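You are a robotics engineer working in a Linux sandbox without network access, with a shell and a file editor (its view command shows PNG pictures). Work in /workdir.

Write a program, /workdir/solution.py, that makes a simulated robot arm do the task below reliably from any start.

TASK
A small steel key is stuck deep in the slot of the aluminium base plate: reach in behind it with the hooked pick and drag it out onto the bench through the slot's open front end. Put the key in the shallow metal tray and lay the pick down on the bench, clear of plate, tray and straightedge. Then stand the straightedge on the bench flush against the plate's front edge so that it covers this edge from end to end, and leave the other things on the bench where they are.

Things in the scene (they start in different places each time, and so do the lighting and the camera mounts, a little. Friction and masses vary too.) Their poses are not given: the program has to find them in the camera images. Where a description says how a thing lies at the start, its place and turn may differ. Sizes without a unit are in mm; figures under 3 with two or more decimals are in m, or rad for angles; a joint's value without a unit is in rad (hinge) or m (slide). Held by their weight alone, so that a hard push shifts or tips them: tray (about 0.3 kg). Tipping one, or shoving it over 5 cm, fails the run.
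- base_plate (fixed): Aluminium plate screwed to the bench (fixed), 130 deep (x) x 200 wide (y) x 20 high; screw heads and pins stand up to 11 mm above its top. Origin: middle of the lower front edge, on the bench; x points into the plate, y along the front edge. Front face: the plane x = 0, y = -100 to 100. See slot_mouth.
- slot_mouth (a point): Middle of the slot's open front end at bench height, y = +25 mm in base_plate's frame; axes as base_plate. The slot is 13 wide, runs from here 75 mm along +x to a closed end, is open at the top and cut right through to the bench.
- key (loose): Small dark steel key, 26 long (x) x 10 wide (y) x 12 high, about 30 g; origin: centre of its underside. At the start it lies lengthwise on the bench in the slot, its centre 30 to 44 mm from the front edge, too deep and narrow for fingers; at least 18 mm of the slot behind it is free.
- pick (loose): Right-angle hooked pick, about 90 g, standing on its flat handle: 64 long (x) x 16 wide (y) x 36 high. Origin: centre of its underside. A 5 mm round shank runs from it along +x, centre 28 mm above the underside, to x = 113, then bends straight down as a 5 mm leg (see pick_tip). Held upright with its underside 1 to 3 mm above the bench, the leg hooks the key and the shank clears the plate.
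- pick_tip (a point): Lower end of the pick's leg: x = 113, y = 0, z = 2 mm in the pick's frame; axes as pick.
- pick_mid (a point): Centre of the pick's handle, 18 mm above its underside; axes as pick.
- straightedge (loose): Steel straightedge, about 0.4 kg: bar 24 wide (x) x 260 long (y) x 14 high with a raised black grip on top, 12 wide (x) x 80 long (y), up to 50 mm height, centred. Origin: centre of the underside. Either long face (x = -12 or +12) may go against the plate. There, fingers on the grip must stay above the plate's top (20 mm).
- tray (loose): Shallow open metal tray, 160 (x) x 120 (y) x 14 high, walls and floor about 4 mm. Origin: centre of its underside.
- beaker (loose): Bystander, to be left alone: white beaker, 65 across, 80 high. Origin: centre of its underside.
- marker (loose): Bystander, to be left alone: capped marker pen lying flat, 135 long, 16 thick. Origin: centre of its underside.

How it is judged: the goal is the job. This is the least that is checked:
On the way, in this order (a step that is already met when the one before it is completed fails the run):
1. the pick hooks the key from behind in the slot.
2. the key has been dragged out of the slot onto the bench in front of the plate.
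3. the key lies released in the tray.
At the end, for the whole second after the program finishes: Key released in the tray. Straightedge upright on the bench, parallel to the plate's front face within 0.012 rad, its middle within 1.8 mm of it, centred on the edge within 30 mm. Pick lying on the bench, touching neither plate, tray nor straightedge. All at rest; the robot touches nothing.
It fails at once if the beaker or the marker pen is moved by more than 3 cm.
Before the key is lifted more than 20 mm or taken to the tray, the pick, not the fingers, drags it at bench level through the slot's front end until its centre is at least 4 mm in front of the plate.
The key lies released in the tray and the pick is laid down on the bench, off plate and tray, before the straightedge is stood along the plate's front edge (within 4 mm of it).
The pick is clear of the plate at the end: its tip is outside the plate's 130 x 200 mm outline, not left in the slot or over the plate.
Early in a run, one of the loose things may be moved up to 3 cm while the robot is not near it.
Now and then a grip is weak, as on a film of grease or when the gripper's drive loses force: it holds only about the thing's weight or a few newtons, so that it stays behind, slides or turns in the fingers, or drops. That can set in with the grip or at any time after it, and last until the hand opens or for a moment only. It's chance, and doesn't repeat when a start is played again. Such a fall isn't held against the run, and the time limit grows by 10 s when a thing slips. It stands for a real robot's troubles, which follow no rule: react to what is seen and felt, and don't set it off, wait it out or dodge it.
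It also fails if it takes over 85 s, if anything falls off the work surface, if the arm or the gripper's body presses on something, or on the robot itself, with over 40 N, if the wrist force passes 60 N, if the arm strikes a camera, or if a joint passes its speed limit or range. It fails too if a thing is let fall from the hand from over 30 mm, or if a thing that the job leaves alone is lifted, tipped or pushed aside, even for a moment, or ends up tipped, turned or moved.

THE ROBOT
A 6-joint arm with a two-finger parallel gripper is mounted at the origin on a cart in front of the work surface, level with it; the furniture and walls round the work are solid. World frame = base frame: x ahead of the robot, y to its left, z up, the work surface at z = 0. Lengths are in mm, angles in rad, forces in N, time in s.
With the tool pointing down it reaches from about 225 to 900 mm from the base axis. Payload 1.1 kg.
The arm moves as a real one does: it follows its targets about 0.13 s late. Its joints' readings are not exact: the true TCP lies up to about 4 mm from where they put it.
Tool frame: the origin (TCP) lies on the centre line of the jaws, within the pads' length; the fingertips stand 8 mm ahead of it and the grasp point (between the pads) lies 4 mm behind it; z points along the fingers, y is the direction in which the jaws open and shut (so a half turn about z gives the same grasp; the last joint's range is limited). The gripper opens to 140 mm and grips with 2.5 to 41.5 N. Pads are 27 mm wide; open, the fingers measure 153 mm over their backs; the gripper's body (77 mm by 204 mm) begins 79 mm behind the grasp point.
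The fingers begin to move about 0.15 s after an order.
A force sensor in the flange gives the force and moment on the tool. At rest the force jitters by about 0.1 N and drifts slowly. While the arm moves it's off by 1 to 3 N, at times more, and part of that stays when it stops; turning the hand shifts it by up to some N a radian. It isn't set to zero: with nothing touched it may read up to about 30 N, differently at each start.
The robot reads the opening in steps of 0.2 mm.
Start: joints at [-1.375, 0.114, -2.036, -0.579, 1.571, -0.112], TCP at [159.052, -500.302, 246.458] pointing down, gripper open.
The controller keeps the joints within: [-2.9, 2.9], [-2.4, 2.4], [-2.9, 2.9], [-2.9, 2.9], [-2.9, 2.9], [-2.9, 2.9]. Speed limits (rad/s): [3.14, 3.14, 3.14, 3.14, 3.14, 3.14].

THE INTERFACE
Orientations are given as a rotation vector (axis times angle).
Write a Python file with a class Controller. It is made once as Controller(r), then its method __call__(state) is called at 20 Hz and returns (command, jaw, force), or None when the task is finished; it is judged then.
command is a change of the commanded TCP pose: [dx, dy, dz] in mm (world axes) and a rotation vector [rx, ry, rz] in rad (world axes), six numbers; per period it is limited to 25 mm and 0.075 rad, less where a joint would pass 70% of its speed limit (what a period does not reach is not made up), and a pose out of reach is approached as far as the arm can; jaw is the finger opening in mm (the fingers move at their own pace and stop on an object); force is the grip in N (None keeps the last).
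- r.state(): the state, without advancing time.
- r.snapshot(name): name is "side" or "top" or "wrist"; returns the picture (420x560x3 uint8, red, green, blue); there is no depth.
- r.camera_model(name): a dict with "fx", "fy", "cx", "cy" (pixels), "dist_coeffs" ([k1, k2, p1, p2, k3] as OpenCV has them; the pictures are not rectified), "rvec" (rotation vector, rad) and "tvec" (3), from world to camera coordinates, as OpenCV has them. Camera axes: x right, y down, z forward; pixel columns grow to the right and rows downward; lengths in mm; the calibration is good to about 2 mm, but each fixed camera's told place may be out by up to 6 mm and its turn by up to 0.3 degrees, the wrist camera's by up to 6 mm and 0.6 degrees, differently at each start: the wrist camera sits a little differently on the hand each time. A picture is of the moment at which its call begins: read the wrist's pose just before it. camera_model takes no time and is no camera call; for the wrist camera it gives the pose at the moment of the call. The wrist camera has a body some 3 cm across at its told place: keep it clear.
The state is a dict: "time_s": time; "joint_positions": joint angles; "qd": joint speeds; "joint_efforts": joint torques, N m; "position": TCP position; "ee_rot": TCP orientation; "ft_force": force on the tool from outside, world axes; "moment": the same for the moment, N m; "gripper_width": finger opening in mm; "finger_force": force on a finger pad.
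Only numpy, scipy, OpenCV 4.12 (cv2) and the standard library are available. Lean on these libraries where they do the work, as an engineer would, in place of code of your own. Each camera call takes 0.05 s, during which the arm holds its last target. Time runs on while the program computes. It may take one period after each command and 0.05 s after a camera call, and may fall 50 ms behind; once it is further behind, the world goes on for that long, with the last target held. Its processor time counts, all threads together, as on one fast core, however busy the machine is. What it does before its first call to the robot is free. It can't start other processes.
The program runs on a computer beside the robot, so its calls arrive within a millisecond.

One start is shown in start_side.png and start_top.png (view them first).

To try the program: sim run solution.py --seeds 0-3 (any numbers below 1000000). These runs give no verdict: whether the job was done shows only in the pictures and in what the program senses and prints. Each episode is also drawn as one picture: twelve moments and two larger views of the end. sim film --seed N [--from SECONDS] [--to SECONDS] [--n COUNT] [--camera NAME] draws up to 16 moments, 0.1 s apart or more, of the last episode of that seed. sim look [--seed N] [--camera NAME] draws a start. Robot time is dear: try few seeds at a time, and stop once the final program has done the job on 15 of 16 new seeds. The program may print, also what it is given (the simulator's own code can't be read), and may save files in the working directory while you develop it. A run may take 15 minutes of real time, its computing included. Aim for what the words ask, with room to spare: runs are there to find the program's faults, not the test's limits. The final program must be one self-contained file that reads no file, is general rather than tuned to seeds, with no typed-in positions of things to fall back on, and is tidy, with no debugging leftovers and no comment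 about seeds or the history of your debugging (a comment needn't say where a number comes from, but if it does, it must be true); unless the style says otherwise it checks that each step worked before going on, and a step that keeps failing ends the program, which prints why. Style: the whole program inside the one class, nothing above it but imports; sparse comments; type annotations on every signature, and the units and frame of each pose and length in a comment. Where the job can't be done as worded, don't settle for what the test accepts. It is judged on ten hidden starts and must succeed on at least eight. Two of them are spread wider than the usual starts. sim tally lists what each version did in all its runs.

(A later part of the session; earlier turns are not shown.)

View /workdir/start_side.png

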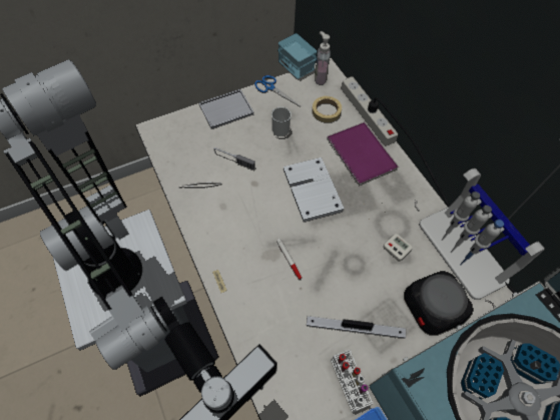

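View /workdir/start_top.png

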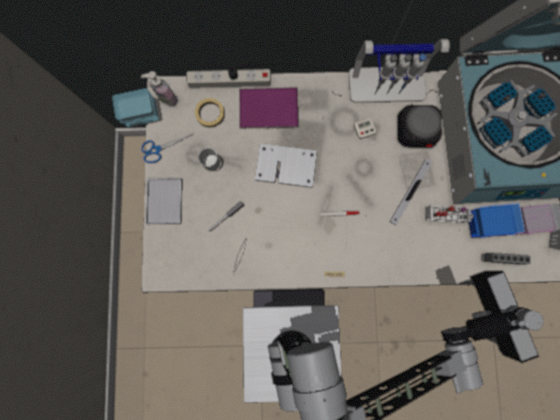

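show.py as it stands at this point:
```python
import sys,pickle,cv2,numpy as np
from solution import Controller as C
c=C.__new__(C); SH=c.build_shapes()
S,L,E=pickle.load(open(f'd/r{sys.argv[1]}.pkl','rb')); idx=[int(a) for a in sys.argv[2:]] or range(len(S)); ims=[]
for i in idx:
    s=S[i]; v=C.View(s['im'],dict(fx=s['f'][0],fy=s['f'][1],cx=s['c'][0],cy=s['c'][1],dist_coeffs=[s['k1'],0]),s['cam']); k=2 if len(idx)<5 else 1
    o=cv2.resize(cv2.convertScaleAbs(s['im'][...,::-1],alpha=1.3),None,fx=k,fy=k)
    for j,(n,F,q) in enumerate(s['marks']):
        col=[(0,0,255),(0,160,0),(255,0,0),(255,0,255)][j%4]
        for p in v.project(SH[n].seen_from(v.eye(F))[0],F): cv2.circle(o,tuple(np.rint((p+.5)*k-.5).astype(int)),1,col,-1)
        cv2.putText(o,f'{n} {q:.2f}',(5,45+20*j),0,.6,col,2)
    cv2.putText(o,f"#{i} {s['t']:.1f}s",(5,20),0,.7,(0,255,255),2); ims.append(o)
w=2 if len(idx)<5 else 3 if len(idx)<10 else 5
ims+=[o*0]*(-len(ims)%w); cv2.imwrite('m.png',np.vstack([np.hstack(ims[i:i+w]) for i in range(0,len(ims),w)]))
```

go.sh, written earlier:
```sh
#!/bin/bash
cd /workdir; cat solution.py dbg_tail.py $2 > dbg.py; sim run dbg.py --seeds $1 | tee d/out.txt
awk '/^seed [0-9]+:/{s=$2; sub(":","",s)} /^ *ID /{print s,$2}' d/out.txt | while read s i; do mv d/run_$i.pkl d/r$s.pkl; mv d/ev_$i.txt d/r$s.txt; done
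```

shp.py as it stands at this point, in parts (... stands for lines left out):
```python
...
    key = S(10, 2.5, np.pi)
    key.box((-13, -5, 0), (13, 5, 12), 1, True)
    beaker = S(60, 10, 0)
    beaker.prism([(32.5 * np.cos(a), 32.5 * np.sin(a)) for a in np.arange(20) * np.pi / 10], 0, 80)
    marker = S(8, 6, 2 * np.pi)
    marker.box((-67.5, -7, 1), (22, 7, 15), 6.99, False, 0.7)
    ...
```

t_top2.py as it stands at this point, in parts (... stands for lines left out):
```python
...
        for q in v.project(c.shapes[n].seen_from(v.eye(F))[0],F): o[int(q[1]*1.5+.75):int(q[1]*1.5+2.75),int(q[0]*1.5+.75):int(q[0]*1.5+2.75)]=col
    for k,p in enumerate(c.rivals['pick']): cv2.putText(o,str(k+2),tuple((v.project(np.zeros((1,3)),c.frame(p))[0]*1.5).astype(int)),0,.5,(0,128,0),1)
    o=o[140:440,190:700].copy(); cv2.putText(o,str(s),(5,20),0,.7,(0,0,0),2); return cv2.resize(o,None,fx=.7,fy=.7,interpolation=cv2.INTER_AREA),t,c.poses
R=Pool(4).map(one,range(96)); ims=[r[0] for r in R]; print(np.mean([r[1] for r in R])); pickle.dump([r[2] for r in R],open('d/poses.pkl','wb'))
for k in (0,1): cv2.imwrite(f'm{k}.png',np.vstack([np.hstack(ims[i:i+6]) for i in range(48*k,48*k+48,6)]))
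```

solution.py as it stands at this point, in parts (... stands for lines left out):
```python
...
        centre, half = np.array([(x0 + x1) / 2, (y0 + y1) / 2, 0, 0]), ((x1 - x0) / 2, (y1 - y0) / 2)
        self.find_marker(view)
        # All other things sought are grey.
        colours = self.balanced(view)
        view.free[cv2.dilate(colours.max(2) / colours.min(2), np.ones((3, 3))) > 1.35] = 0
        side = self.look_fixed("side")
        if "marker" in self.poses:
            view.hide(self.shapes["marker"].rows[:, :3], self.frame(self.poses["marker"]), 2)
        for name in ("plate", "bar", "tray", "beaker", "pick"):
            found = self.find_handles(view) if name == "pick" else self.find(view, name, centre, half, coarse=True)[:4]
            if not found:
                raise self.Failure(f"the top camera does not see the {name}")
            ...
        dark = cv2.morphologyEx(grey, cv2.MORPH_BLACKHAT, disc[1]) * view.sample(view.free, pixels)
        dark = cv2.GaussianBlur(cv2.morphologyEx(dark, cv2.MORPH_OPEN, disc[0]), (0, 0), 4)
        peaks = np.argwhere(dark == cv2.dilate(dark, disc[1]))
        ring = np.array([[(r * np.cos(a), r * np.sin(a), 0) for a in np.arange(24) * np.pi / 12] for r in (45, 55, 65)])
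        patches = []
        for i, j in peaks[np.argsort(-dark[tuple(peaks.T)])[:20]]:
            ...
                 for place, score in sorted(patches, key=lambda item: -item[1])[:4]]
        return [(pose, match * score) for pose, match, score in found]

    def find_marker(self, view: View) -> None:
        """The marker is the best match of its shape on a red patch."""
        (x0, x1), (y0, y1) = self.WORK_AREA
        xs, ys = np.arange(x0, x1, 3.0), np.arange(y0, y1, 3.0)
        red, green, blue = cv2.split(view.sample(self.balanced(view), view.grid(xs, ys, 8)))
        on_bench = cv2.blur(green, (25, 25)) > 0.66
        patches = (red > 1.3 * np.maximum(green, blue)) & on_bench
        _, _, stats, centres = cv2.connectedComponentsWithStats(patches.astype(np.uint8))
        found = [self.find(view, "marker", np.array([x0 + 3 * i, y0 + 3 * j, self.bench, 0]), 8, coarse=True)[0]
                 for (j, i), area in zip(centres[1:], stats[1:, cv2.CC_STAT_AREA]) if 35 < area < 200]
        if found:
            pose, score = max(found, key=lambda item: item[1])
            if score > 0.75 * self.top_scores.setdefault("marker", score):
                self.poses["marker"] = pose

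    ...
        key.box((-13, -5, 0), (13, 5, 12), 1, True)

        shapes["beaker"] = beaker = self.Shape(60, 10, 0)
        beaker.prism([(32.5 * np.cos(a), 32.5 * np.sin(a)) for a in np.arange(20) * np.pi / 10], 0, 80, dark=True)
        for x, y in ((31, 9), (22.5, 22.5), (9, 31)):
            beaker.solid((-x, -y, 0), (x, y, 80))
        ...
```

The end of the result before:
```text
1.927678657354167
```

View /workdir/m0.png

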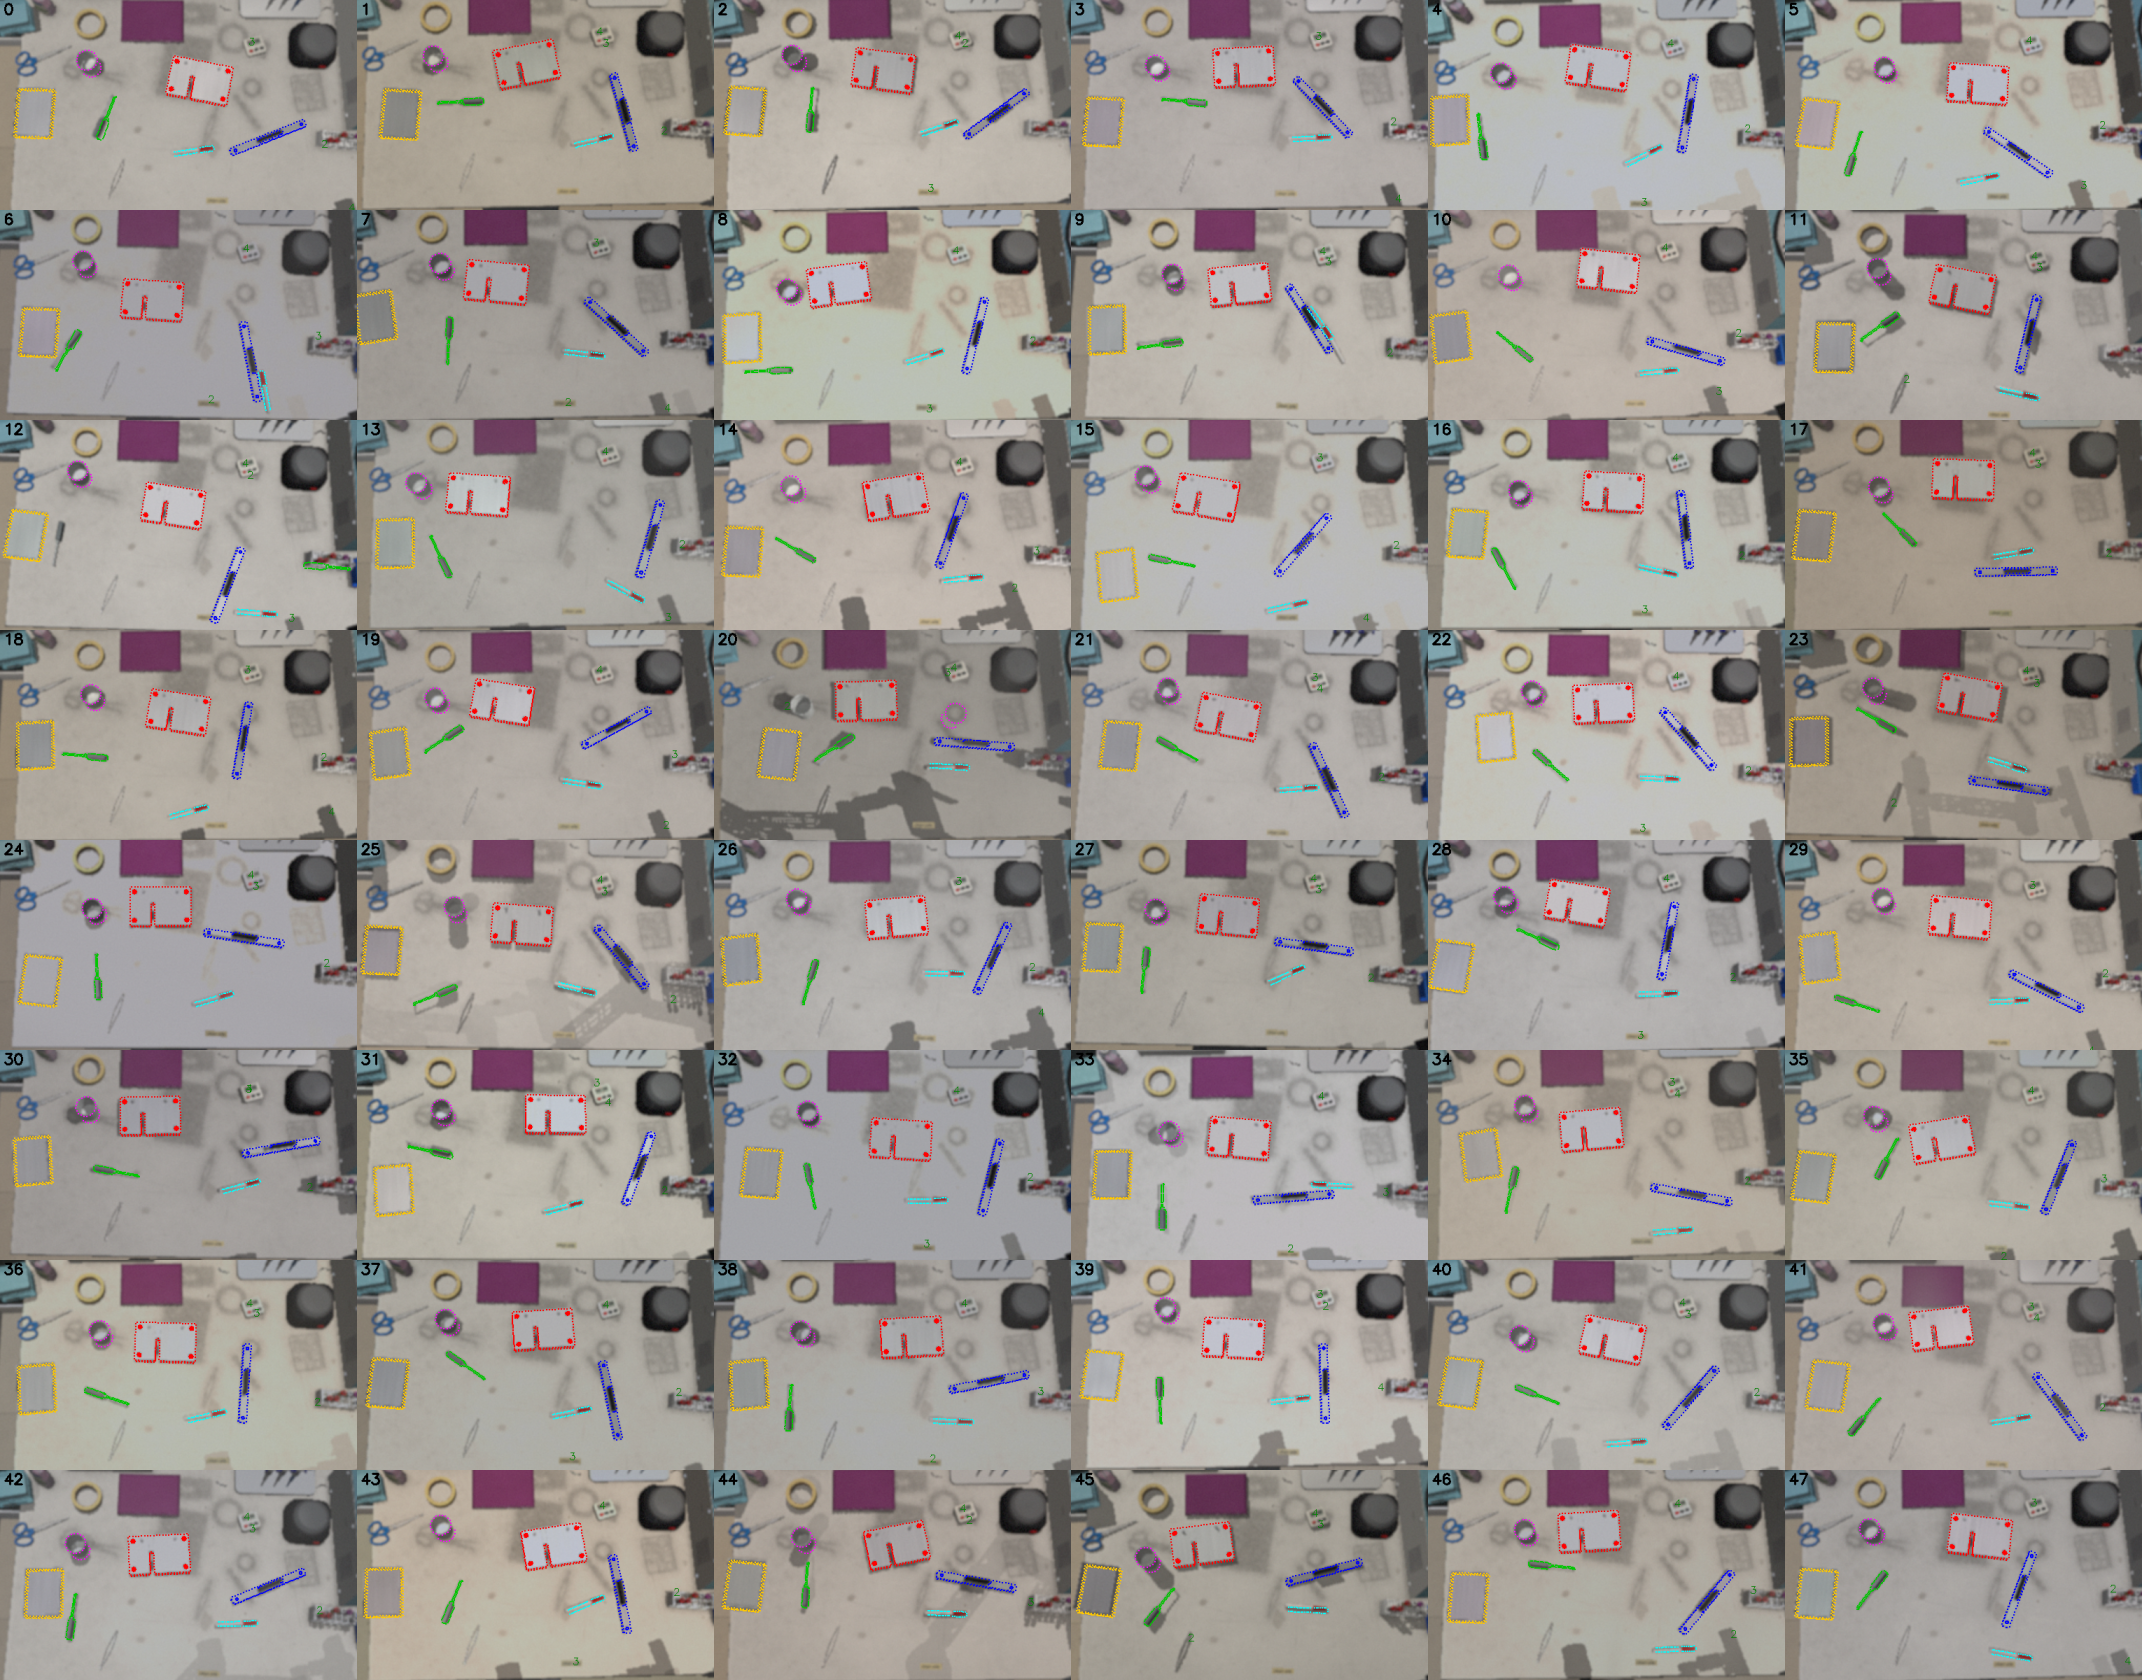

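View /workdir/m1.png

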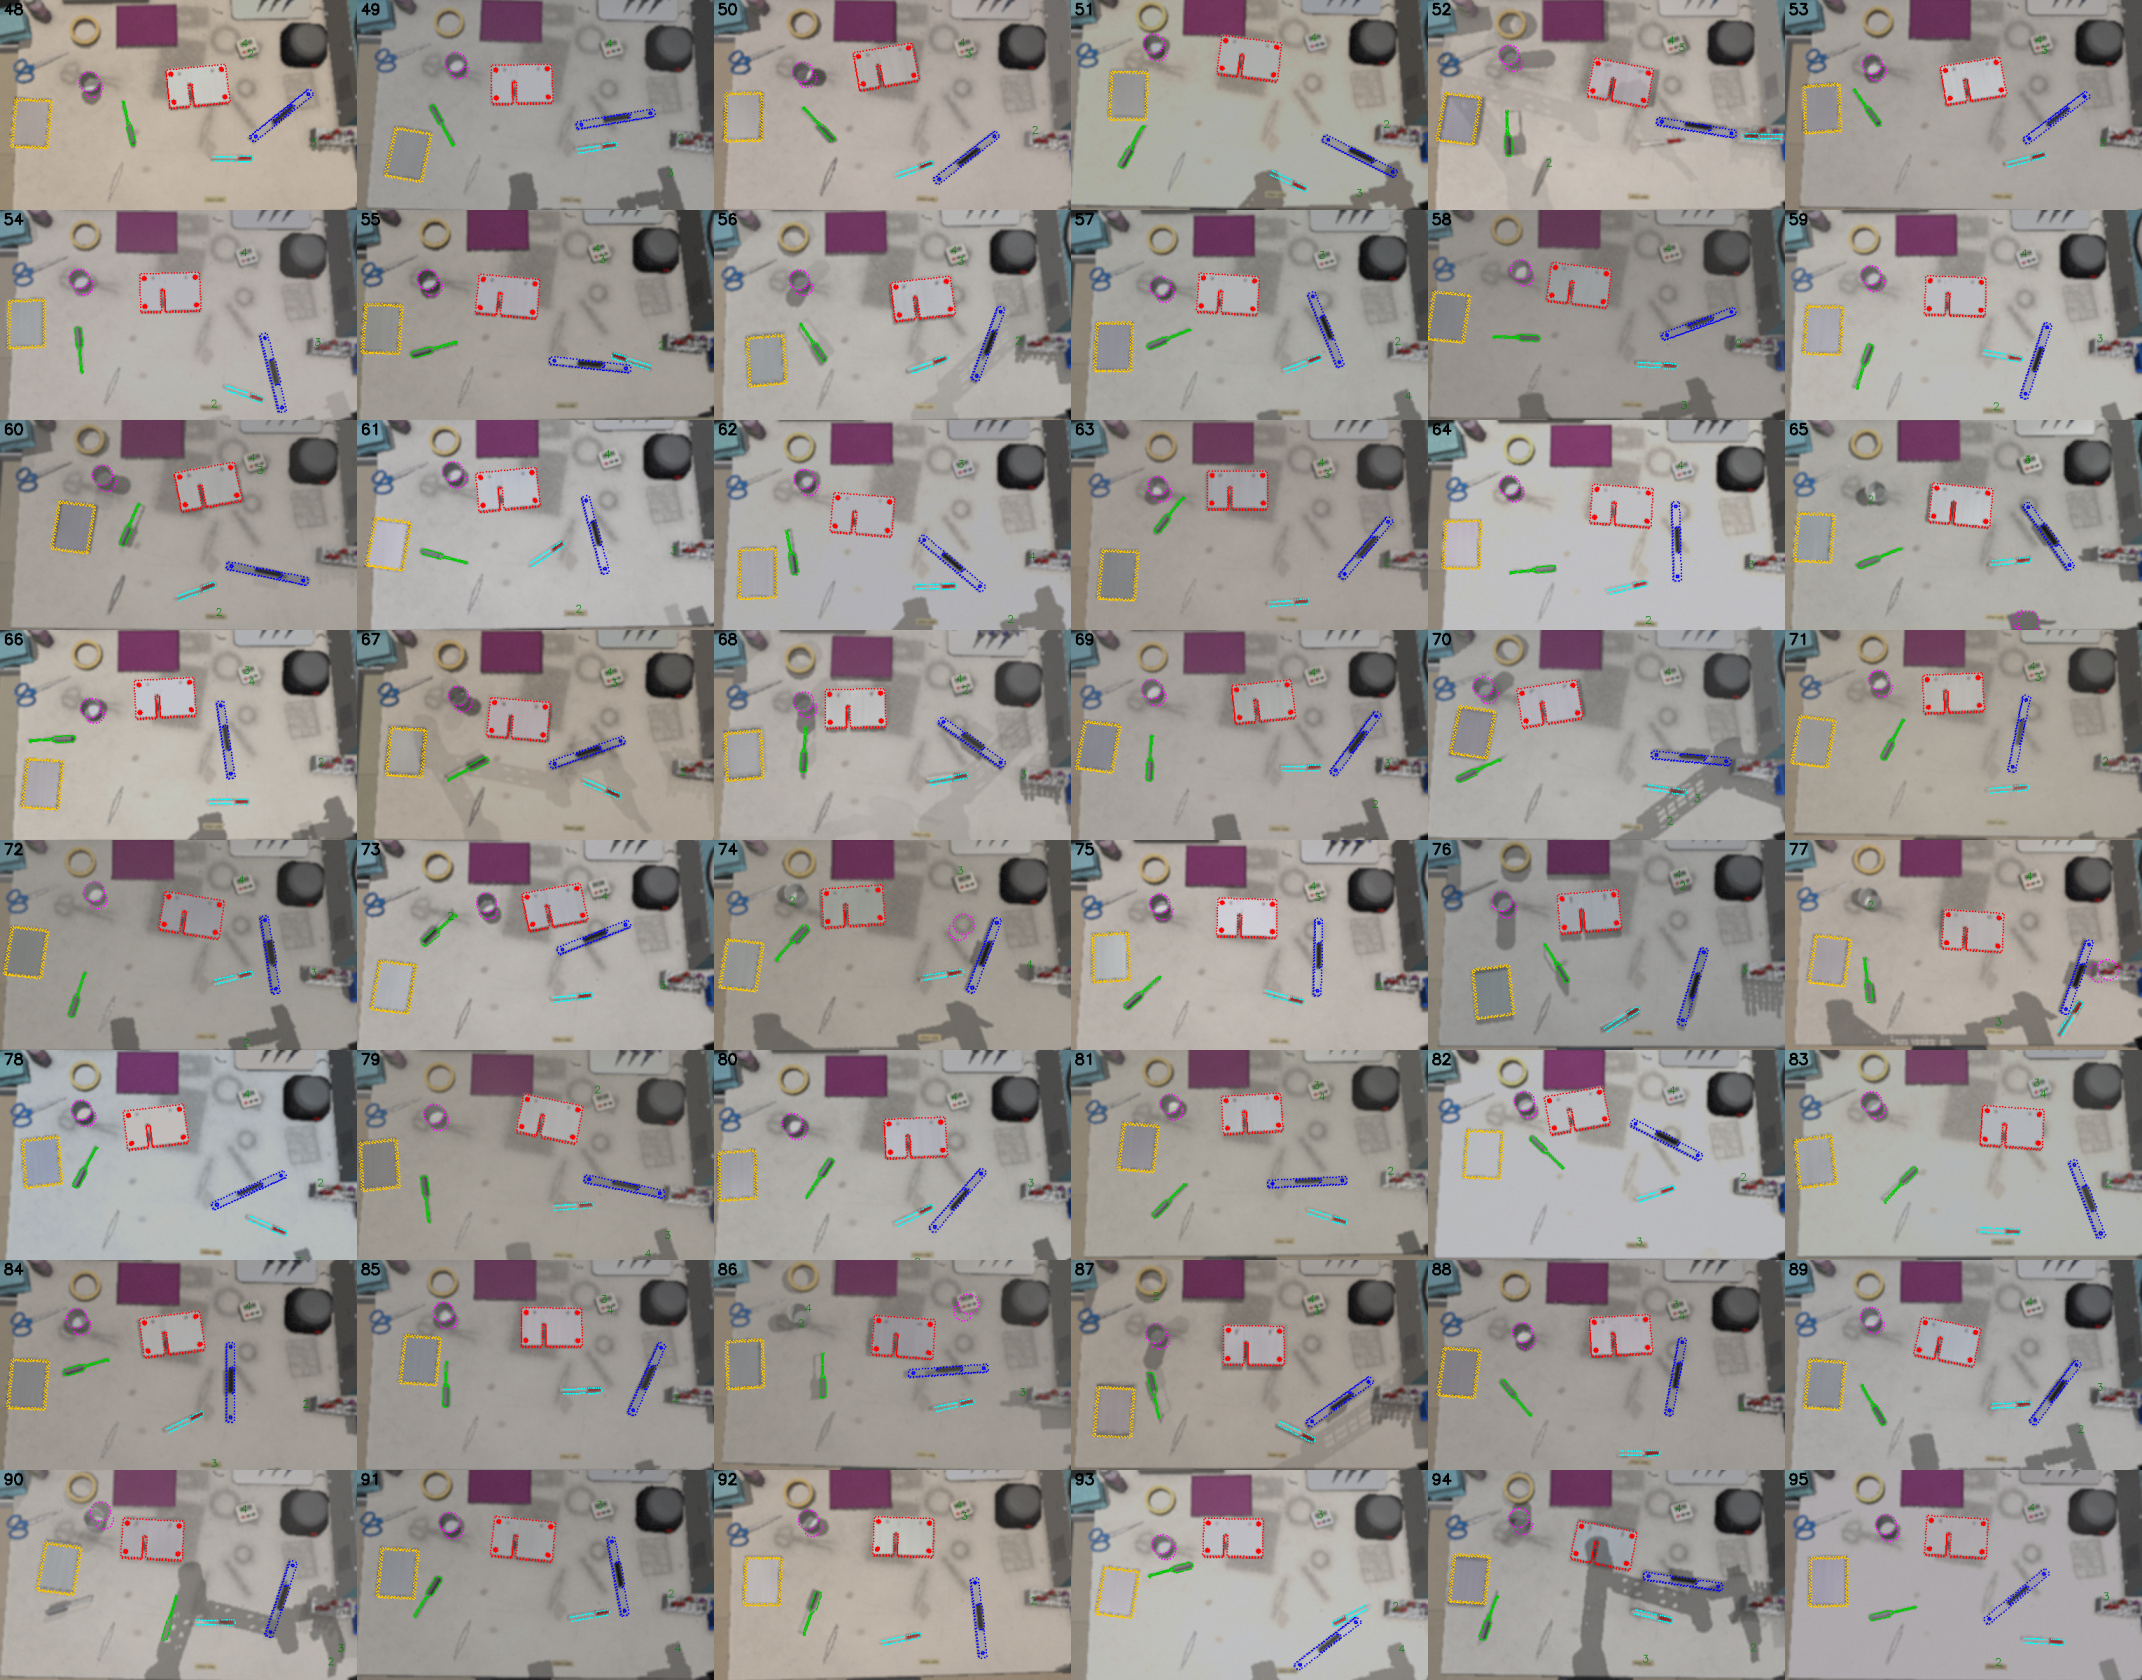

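```bash
cd /workdir; python3 - <<'E'
s=open('solution.py').read()
s=s.replace("np.pi / 10], 0, 80, dark=True)","np.pi / 10], 0, 80)").replace("half, coarse=True)[:4]","half, coarse=True)[:6]")
a=s.index('        ring = np.array([[(r * np.cos(a)'); b=s.index('    def find_marker')
s=s[:a]+'''        colours, patches = self.balanced(view), []
        for i, j in peaks[np.argsort(-dark[tuple(peaks.T)])[:20]]:
            place = np.array([xs[i], ys[j], 0, 0])
            patches.append((place, min(dark[i, j], 0.2) * self.openness(view, colours, place)))
        found = [(*self.find(view, "pick", place, 20, coarse=True)[0], score)
                 for place, score in sorted(patches, key=lambda item: -item[1])[:6]]
        return [(pose, match * score) for pose, match, score in found]

    def openness(self, view: View, colours: np.ndarray, pose: np.ndarray) -> float:
        """How much the ground round a place looks like bare bench, 0 to 1."""
        ring = np.array([[(r * np.cos(a), r * np.sin(a), 0) for a in np.arange(24) * np.pi / 12] for r in (45, 55, 65)])
        light = view.sample(colours, view.project(ring, self.frame(pose))).min(2)
        return float(np.clip((light - 0.55) / 0.3, 0, 1).mean() ** 2)

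'''+s[b:]
s=s.replace('''        red, green, blue = cv2.split(view.sample(self.balanced(view), view.grid(xs, ys, 8)))
        on_bench = cv2.blur(green, (25, 25)) > 0.66
        patches = (red > 1.3 * np.maximum(green, blue)) & on_bench
        _, _, stats, centres = cv2.connectedComponentsWithStats(patches.astype(np.uint8))
''','''        colours = self.balanced(view)
        red, green, blue = cv2.split(view.sample(colours, view.grid(xs, ys, 8)))
        _, _, stats, centres = cv2.connectedComponentsWithStats((red > 1.3 * np.maximum(green, blue)).astype(np.uint8))
''').replace('''            pose, score = max(found, key=lambda item: item[1])
            if score > 0.75''','''            pose, score = max(((pose, score * self.openness(view, colours, pose)) for pose, score in found),
                              key=lambda item: item[1])
            if score > 0.75''')
open('solution.py','w').write(s)
E
cp d/poses.pkl d/poses0.pkl; OMP_NUM_THREADS=1 python3 t_top2.py; cat > cmp.py <<'E'
import pickle,numpy as np
A=pickle.load(open('d/poses0.pkl','rb'));B=pickle.load(open('d/poses.pkl','rb'))
for s,(a,b) in enumerate(zip(A,B)):
    for n in a:
        if n not in b or np.linalg.norm(a[n][:2]-b[n][:2])>12: print(s,n,a[n].round(1),b.get(n,np.zeros(1)).round(1))
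for n in B[0]: P=np.array([b[n] for b in B if n in b]); print(n,len(P),P.min(0).round(1),P.max(0).round(1))
E
python3 cmp.py; ./go.sh 0; cat d/r0.txt; python3 show.py 0
```

```text
2.0330383389791664
12 pick [ 430.5 -495.4    0.    -1.6] [523.1 338.3   0.    3.1]
20 beaker [ 603.7 -253.8    0.     0. ] [640.6 229.9  -0.    0. ]
52 marker [ 447.9 -521.3    0.     1.5] [ 432.9 -276.6    0.    -1.5]
65 beaker [ 244.9 -236.5    0.    -0. ] [651.9 226.6   0.    0. ]
74 beaker [ 601.7 -254.1   -0.     0. ] [708.4 271.3  -0.    0. ]
77 beaker [ 447.7 -497.6   -0.     0. ] [682.6 258.1  -0.    0. ]
86 beaker [ 733.1 -268.5   -0.     0. ] [689.8 268.9   0.    0. ]
90 beaker [733.3 194.2  -0.    0. ] [714. 212.  -0.   0.]
90 pick [ 3.695e+02 -2.090e+01 -0.000e+00 -3.000e-01] [427.4 331.6  -0.   -1.2]
marker 96 [ 272.8 -415.7   -0.    -2.5] [494.7 -95.7   0.    2. ]
plate 96 [ 5.232e+02 -1.803e+02 -0.000e+00 -2.000e-01] [ 6.383e+02  1.575e+02 -0.000e+00  2.000e-01]
bar 96 [ 342.2 -420.7   -0.    -1.6] [ 606.  -167.5    0.     1.5]
tray 96 [ 3.870e+02  3.097e+02 -0.000e+00 -2.000e-01] [5.752e+02 4.554e+02 0.000e+00 1.000e-01]
beaker 96 [618.9  96.4  -0.   -0. ] [723.1 337.7   0.    0. ]
pick 96 [351.3  96.4  -0.   -3. ] [598.7 380.6   0.    3.1]
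seed 0: ran (50.08 s, 2.77 s of it while the program computed)
  peaks (forces smoothed over 0.04 s; joint_speed as a share of its limit): {'wrist_N': 12.72, 'joint_speed': 0.43}
  printed:
    Straightedge: gap 0.73 mm, skew 0.0011 rad, off centre -0.9 mm
    Done at 48.6 s
    ID 1801070
seed 0 drawn, picture: /workdir/pics/film_7_0.png
1 run
  0.0 find 0 marker [419.89, -114.785, -0.0, -1.414] 0.411 / 0
  0.0 find 0 marker [446.633, -521.364, -0.0, 1.59] 0.338 / 0
  0.0 find 0 marker [704.434, -507.685, 0.0, -1.594] 0.331 / 0
  0.0 find 0 plate [579.52, -82.636, -0.0, -0.199] 0.559 / 0.425
  0.0 find 0 bar [457.897, -314.208, 0.0, 0.375] 0.451 / 0.191
  0.0 find 0 tray [534.103, 438.646, 0.0, -0.032] 0.464 / 0.254
  0.0 find 0 beaker [692.357, 262.244, -0.0, 0.0] 0.469 / 0.33
  0.0 find 1 beaker [681.484, 261.249, 0.0, 0.0] 0.398 / 0
  0.0 find 1 beaker [754.145, -217.237, -0.0, 0.0] 0.049 / 0
  0.0 find 1 beaker [613.977, -251.127, 0.0, 0.0] 0.043 / 0
  0.0 find 1 beaker [740.618, -289.507, -0.0, 0.0] 0.06 / 0
  0.0 find 1 beaker [696.098, -408.748, 0.0, 0.0] 0.004 / 0
  0.0 find 1 beaker [780.096, -472.892, 0.0, -0.0] 0.103 / 0
  0.0 find 0 pick [480.659, 215.844, -0.0, -0.34] 0.37 / 0
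  0.0 find 0 pick [768.0, -264.693, -0.0, 1.957] 0.117 / 0
  0.0 find 0 pick [426.702, -487.938, -0.0, -1.583] 0.121 / 0
  0.0 find 0 pick [726.586, -280.72, 0.0, 1.498] 0.139 / 0
  0.0 find 0 pick [224.67, -563.527, -0.0, -1.344] 0.193 / 0
  0.0 find 0 pick [258.322, -145.909, -0.0, -1.53] 0.165 / 0
  0.0 find 1 pick [475.284, 227.406, 0.0, -0.36] 0.571 / 0
  0.0 find 1 pick [753.146, -267.519, -0.0, 1.893] 0.057 / 0
  0.0 find 1 pick [418.668, -487.619, 0.0, -1.696] 0.174 / 0
  0.0 find 1 pick [729.164, -295.26, -0.0, 1.652] 0.089 / 0
  0.0 find 1 pick [208.67, -579.527, -0.0, -1.444] 0.0 / 0
  0.0 find 1 pick [249.638, -159.143, -0.0, -1.527] 0.137 / 0
  4.0 cal [3.222, 2.003, -0.165, 0.0, 0.01, -0.001] 0.829
  4.0 cal [3.216, 2.007, -0.16, 0.0, 0.01, -0.001] 0.83
  4.0 cal [3.219, 2.004, -0.163, 0.0, 0.01, -0.001] 0.83
  4.0 cal [3.221, 2.002, -0.164, 0.0, 0.01, -0.001] 0.83
  4.1 find 2 plate [577.127, -79.653, -0.001, -0.188] 0.672 / 0.243
  4.1 fit 2 plate [577.11, -79.629, -0.729, -0.188] 0.707
  5.7 find 3 pick [488.697, 244.71, -0.729, -0.359] 0.837 / 0.313
  6.5 fit 4 pick [487.945, 244.573, -0.729, -0.358] 0.791
  6.5 find 4 pick [487.888, 244.595, -0.729, -0.358] 0.792 / 0
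  8.4 touch None False moved 2.966 lift  z 11.138
  9.0 fit 5 pick [487.908, 243.73, -0.729, -0.352] 0.571
  9.0 held pick [-12.411, 0.188, -11.882, 0.004] 15.826 39.99
  9.0 find 6 marker [417.545, -111.306, -0.729, -1.413] 0.425 / 0
  9.0 find 6 marker [444.207, -519.022, -0.729, 1.584] 0.368 / 0
  9.0 find 6 marker [696.566, -505.016, -0.729, -1.519] 0.367 / 0
  9.0 find 6 beaker [688.032, 266.033, -0.729, 0.0] 0.459 / 0
  9.0 find 6 bar [455.162, -311.152, -0.729, 0.374] 0.511 / 0
  9.0 plan pick [501.002, 239.694, 12.271, -0.358] [494.933, 181.248, 11.693, -0.533] [460.945, 8.423, 11.153, -0.193] 13.633
  9.6 fit 7 pick [1.05, -0.112, 0.995, -0.008, -0.0] 0.627
 11.3 fit 8 pick [1.221, -0.095, 0.688, -0.006, 0.0] 0.647
 12.5 fit 9 pick [0.833, -0.132, 1.031, -0.008, -0.0] 0.638
 12.5 fit 9 plate [577.673, -80.81, -0.729, -0.188] 0.447
 13.5 fit 10 pick [0.192, -0.087, 0.262, -0.003, -0.0] 0.547
 15.6 touch pick True moved 25.402 lift 0.543 z 11.144
 15.6 fit 11 pick [-1.164, -0.043, 0.137, -0.002, -0.0] 0.57
 18.9 fit 12 pick [1.156, -0.093, 0.675, -0.007, 0.0] 0.64
 18.9 find 13 key [557.741, -46.273, -0.729, -0.57] 0.778 / 0.159
 18.9 plan pick [471.304, 5.336, 31.153, -0.192] [482.968, 109.705, 31.153, -0.203] [487.304, 149.336, 31.153, -0.192] 23.97
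 19.3 fit 14 pick [0.964, -0.111, 0.902, -0.008, 0.0] 0.641
 20.5 fit 15 pick [0.88, -0.132, 0.987, -0.009, 0.0] 0.631
 22.5 touch pick True moved 24.088 lift -0.13 z 11.104
 23.8 fit 16 pick [475.172, 152.043, -0.729, -0.185] 0.818
 23.8 find 16 pick [475.149, 152.045, -0.729, -0.185] 0.817 / 0.509
 25.0 fit 17 key [556.611, -45.061, -0.729, -0.564] 0.945
 25.0 find 17 key [556.582, -45.041, -0.729, -0.543] 0.872 / 0.163
 26.8 touch None False moved 2.657 lift  z 9.309
 27.3 held key [1.083, 0.006, -10.164, -0.0] 9.65 40.0
 27.3 find 18 tray [531.963, 441.713, -0.729, -0.029] 0.471 / 0
 27.3 find 18 beaker [688.159, 266.039, -0.729, 0.0] 0.446 / 0
 27.3 plan key [556.611, -45.061, 9.771, -0.564] [620.062, 183.022, 4.34, -0.502] [506.705, 442.444, -0.729, -0.032] 26.467
 30.7 find 21 tray [530.562, 444.19, -0.729, -0.018] 0.52 / 0.357
 32.7 touch key True moved 22.35 lift 4.119 z 13.318
 34.0 fit 22 key [511.189, 445.88, 3.271, -0.027] 0.947
 34.0 find 22 key [511.166, 445.881, 3.271, -0.005] 0.918 / 0.073
 34.0 find 23 marker [417.327, -111.783, -0.729, -1.415] 0.44 / 0
 34.0 find 23 marker [444.149, -518.843, -0.729, 1.59] 0.354 / 0
 34.0 find 23 marker [697.078, -507.708, -0.729, -1.533] 0.306 / 0
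 34.0 find 23 beaker [688.149, 265.849, -0.729, 0.0] 0.466 / 0
 34.0 find 23 bar [455.313, -311.203, -0.729, 0.375] 0.514 / 0
 36.9 find 24 bar [458.226, -311.294, -0.729, 0.385] 0.685 / 0.547
 37.7 fit 25 bar [458.722, -312.291, -0.729, 0.382] 0.712
 37.7 find 25 bar [458.734, -312.303, -0.729, 0.382] 0.712 / 0
 39.6 touch None False moved 2.874 lift  z 32.706
 40.1 fit 26 bar [458.877, -312.451, -0.728, 0.385] 0.492
 40.1 held bar [-0.142, 0.161, -33.393, 1.576] 11.773 39.992
 40.1 plan bar [458.722, -312.291, 33.271, -1.189] [486.765, -257.727, 32.957, -1.574] [538.191, -73.446, 32.664, -1.764] 14.8
 40.6 fit 27 bar [-0.779, -0.183, 1.286, -0.012, -0.0] 0.583
 42.6 fit 28 bar [-0.792, -0.219, 1.689, -0.012, -0.001] 0.611
 43.6 fit 29 bar [-0.797, -0.225, 1.69, -0.013, -0.001] 0.593
 44.9 touch bar True moved 11.188 lift 0.77 z 32.676
 46.0 touch bar True moved 3.675 lift 1.17 z 32.865
 48.6 fit 30 plate [577.712, -79.629, -0.558, -0.189] 0.595
 48.6 find 30 bar [565.028, -78.16, -0.558, -0.188] 0.614 / 0.423
```

View /workdir/m.png

View /workdir/pics/film_7_0.png

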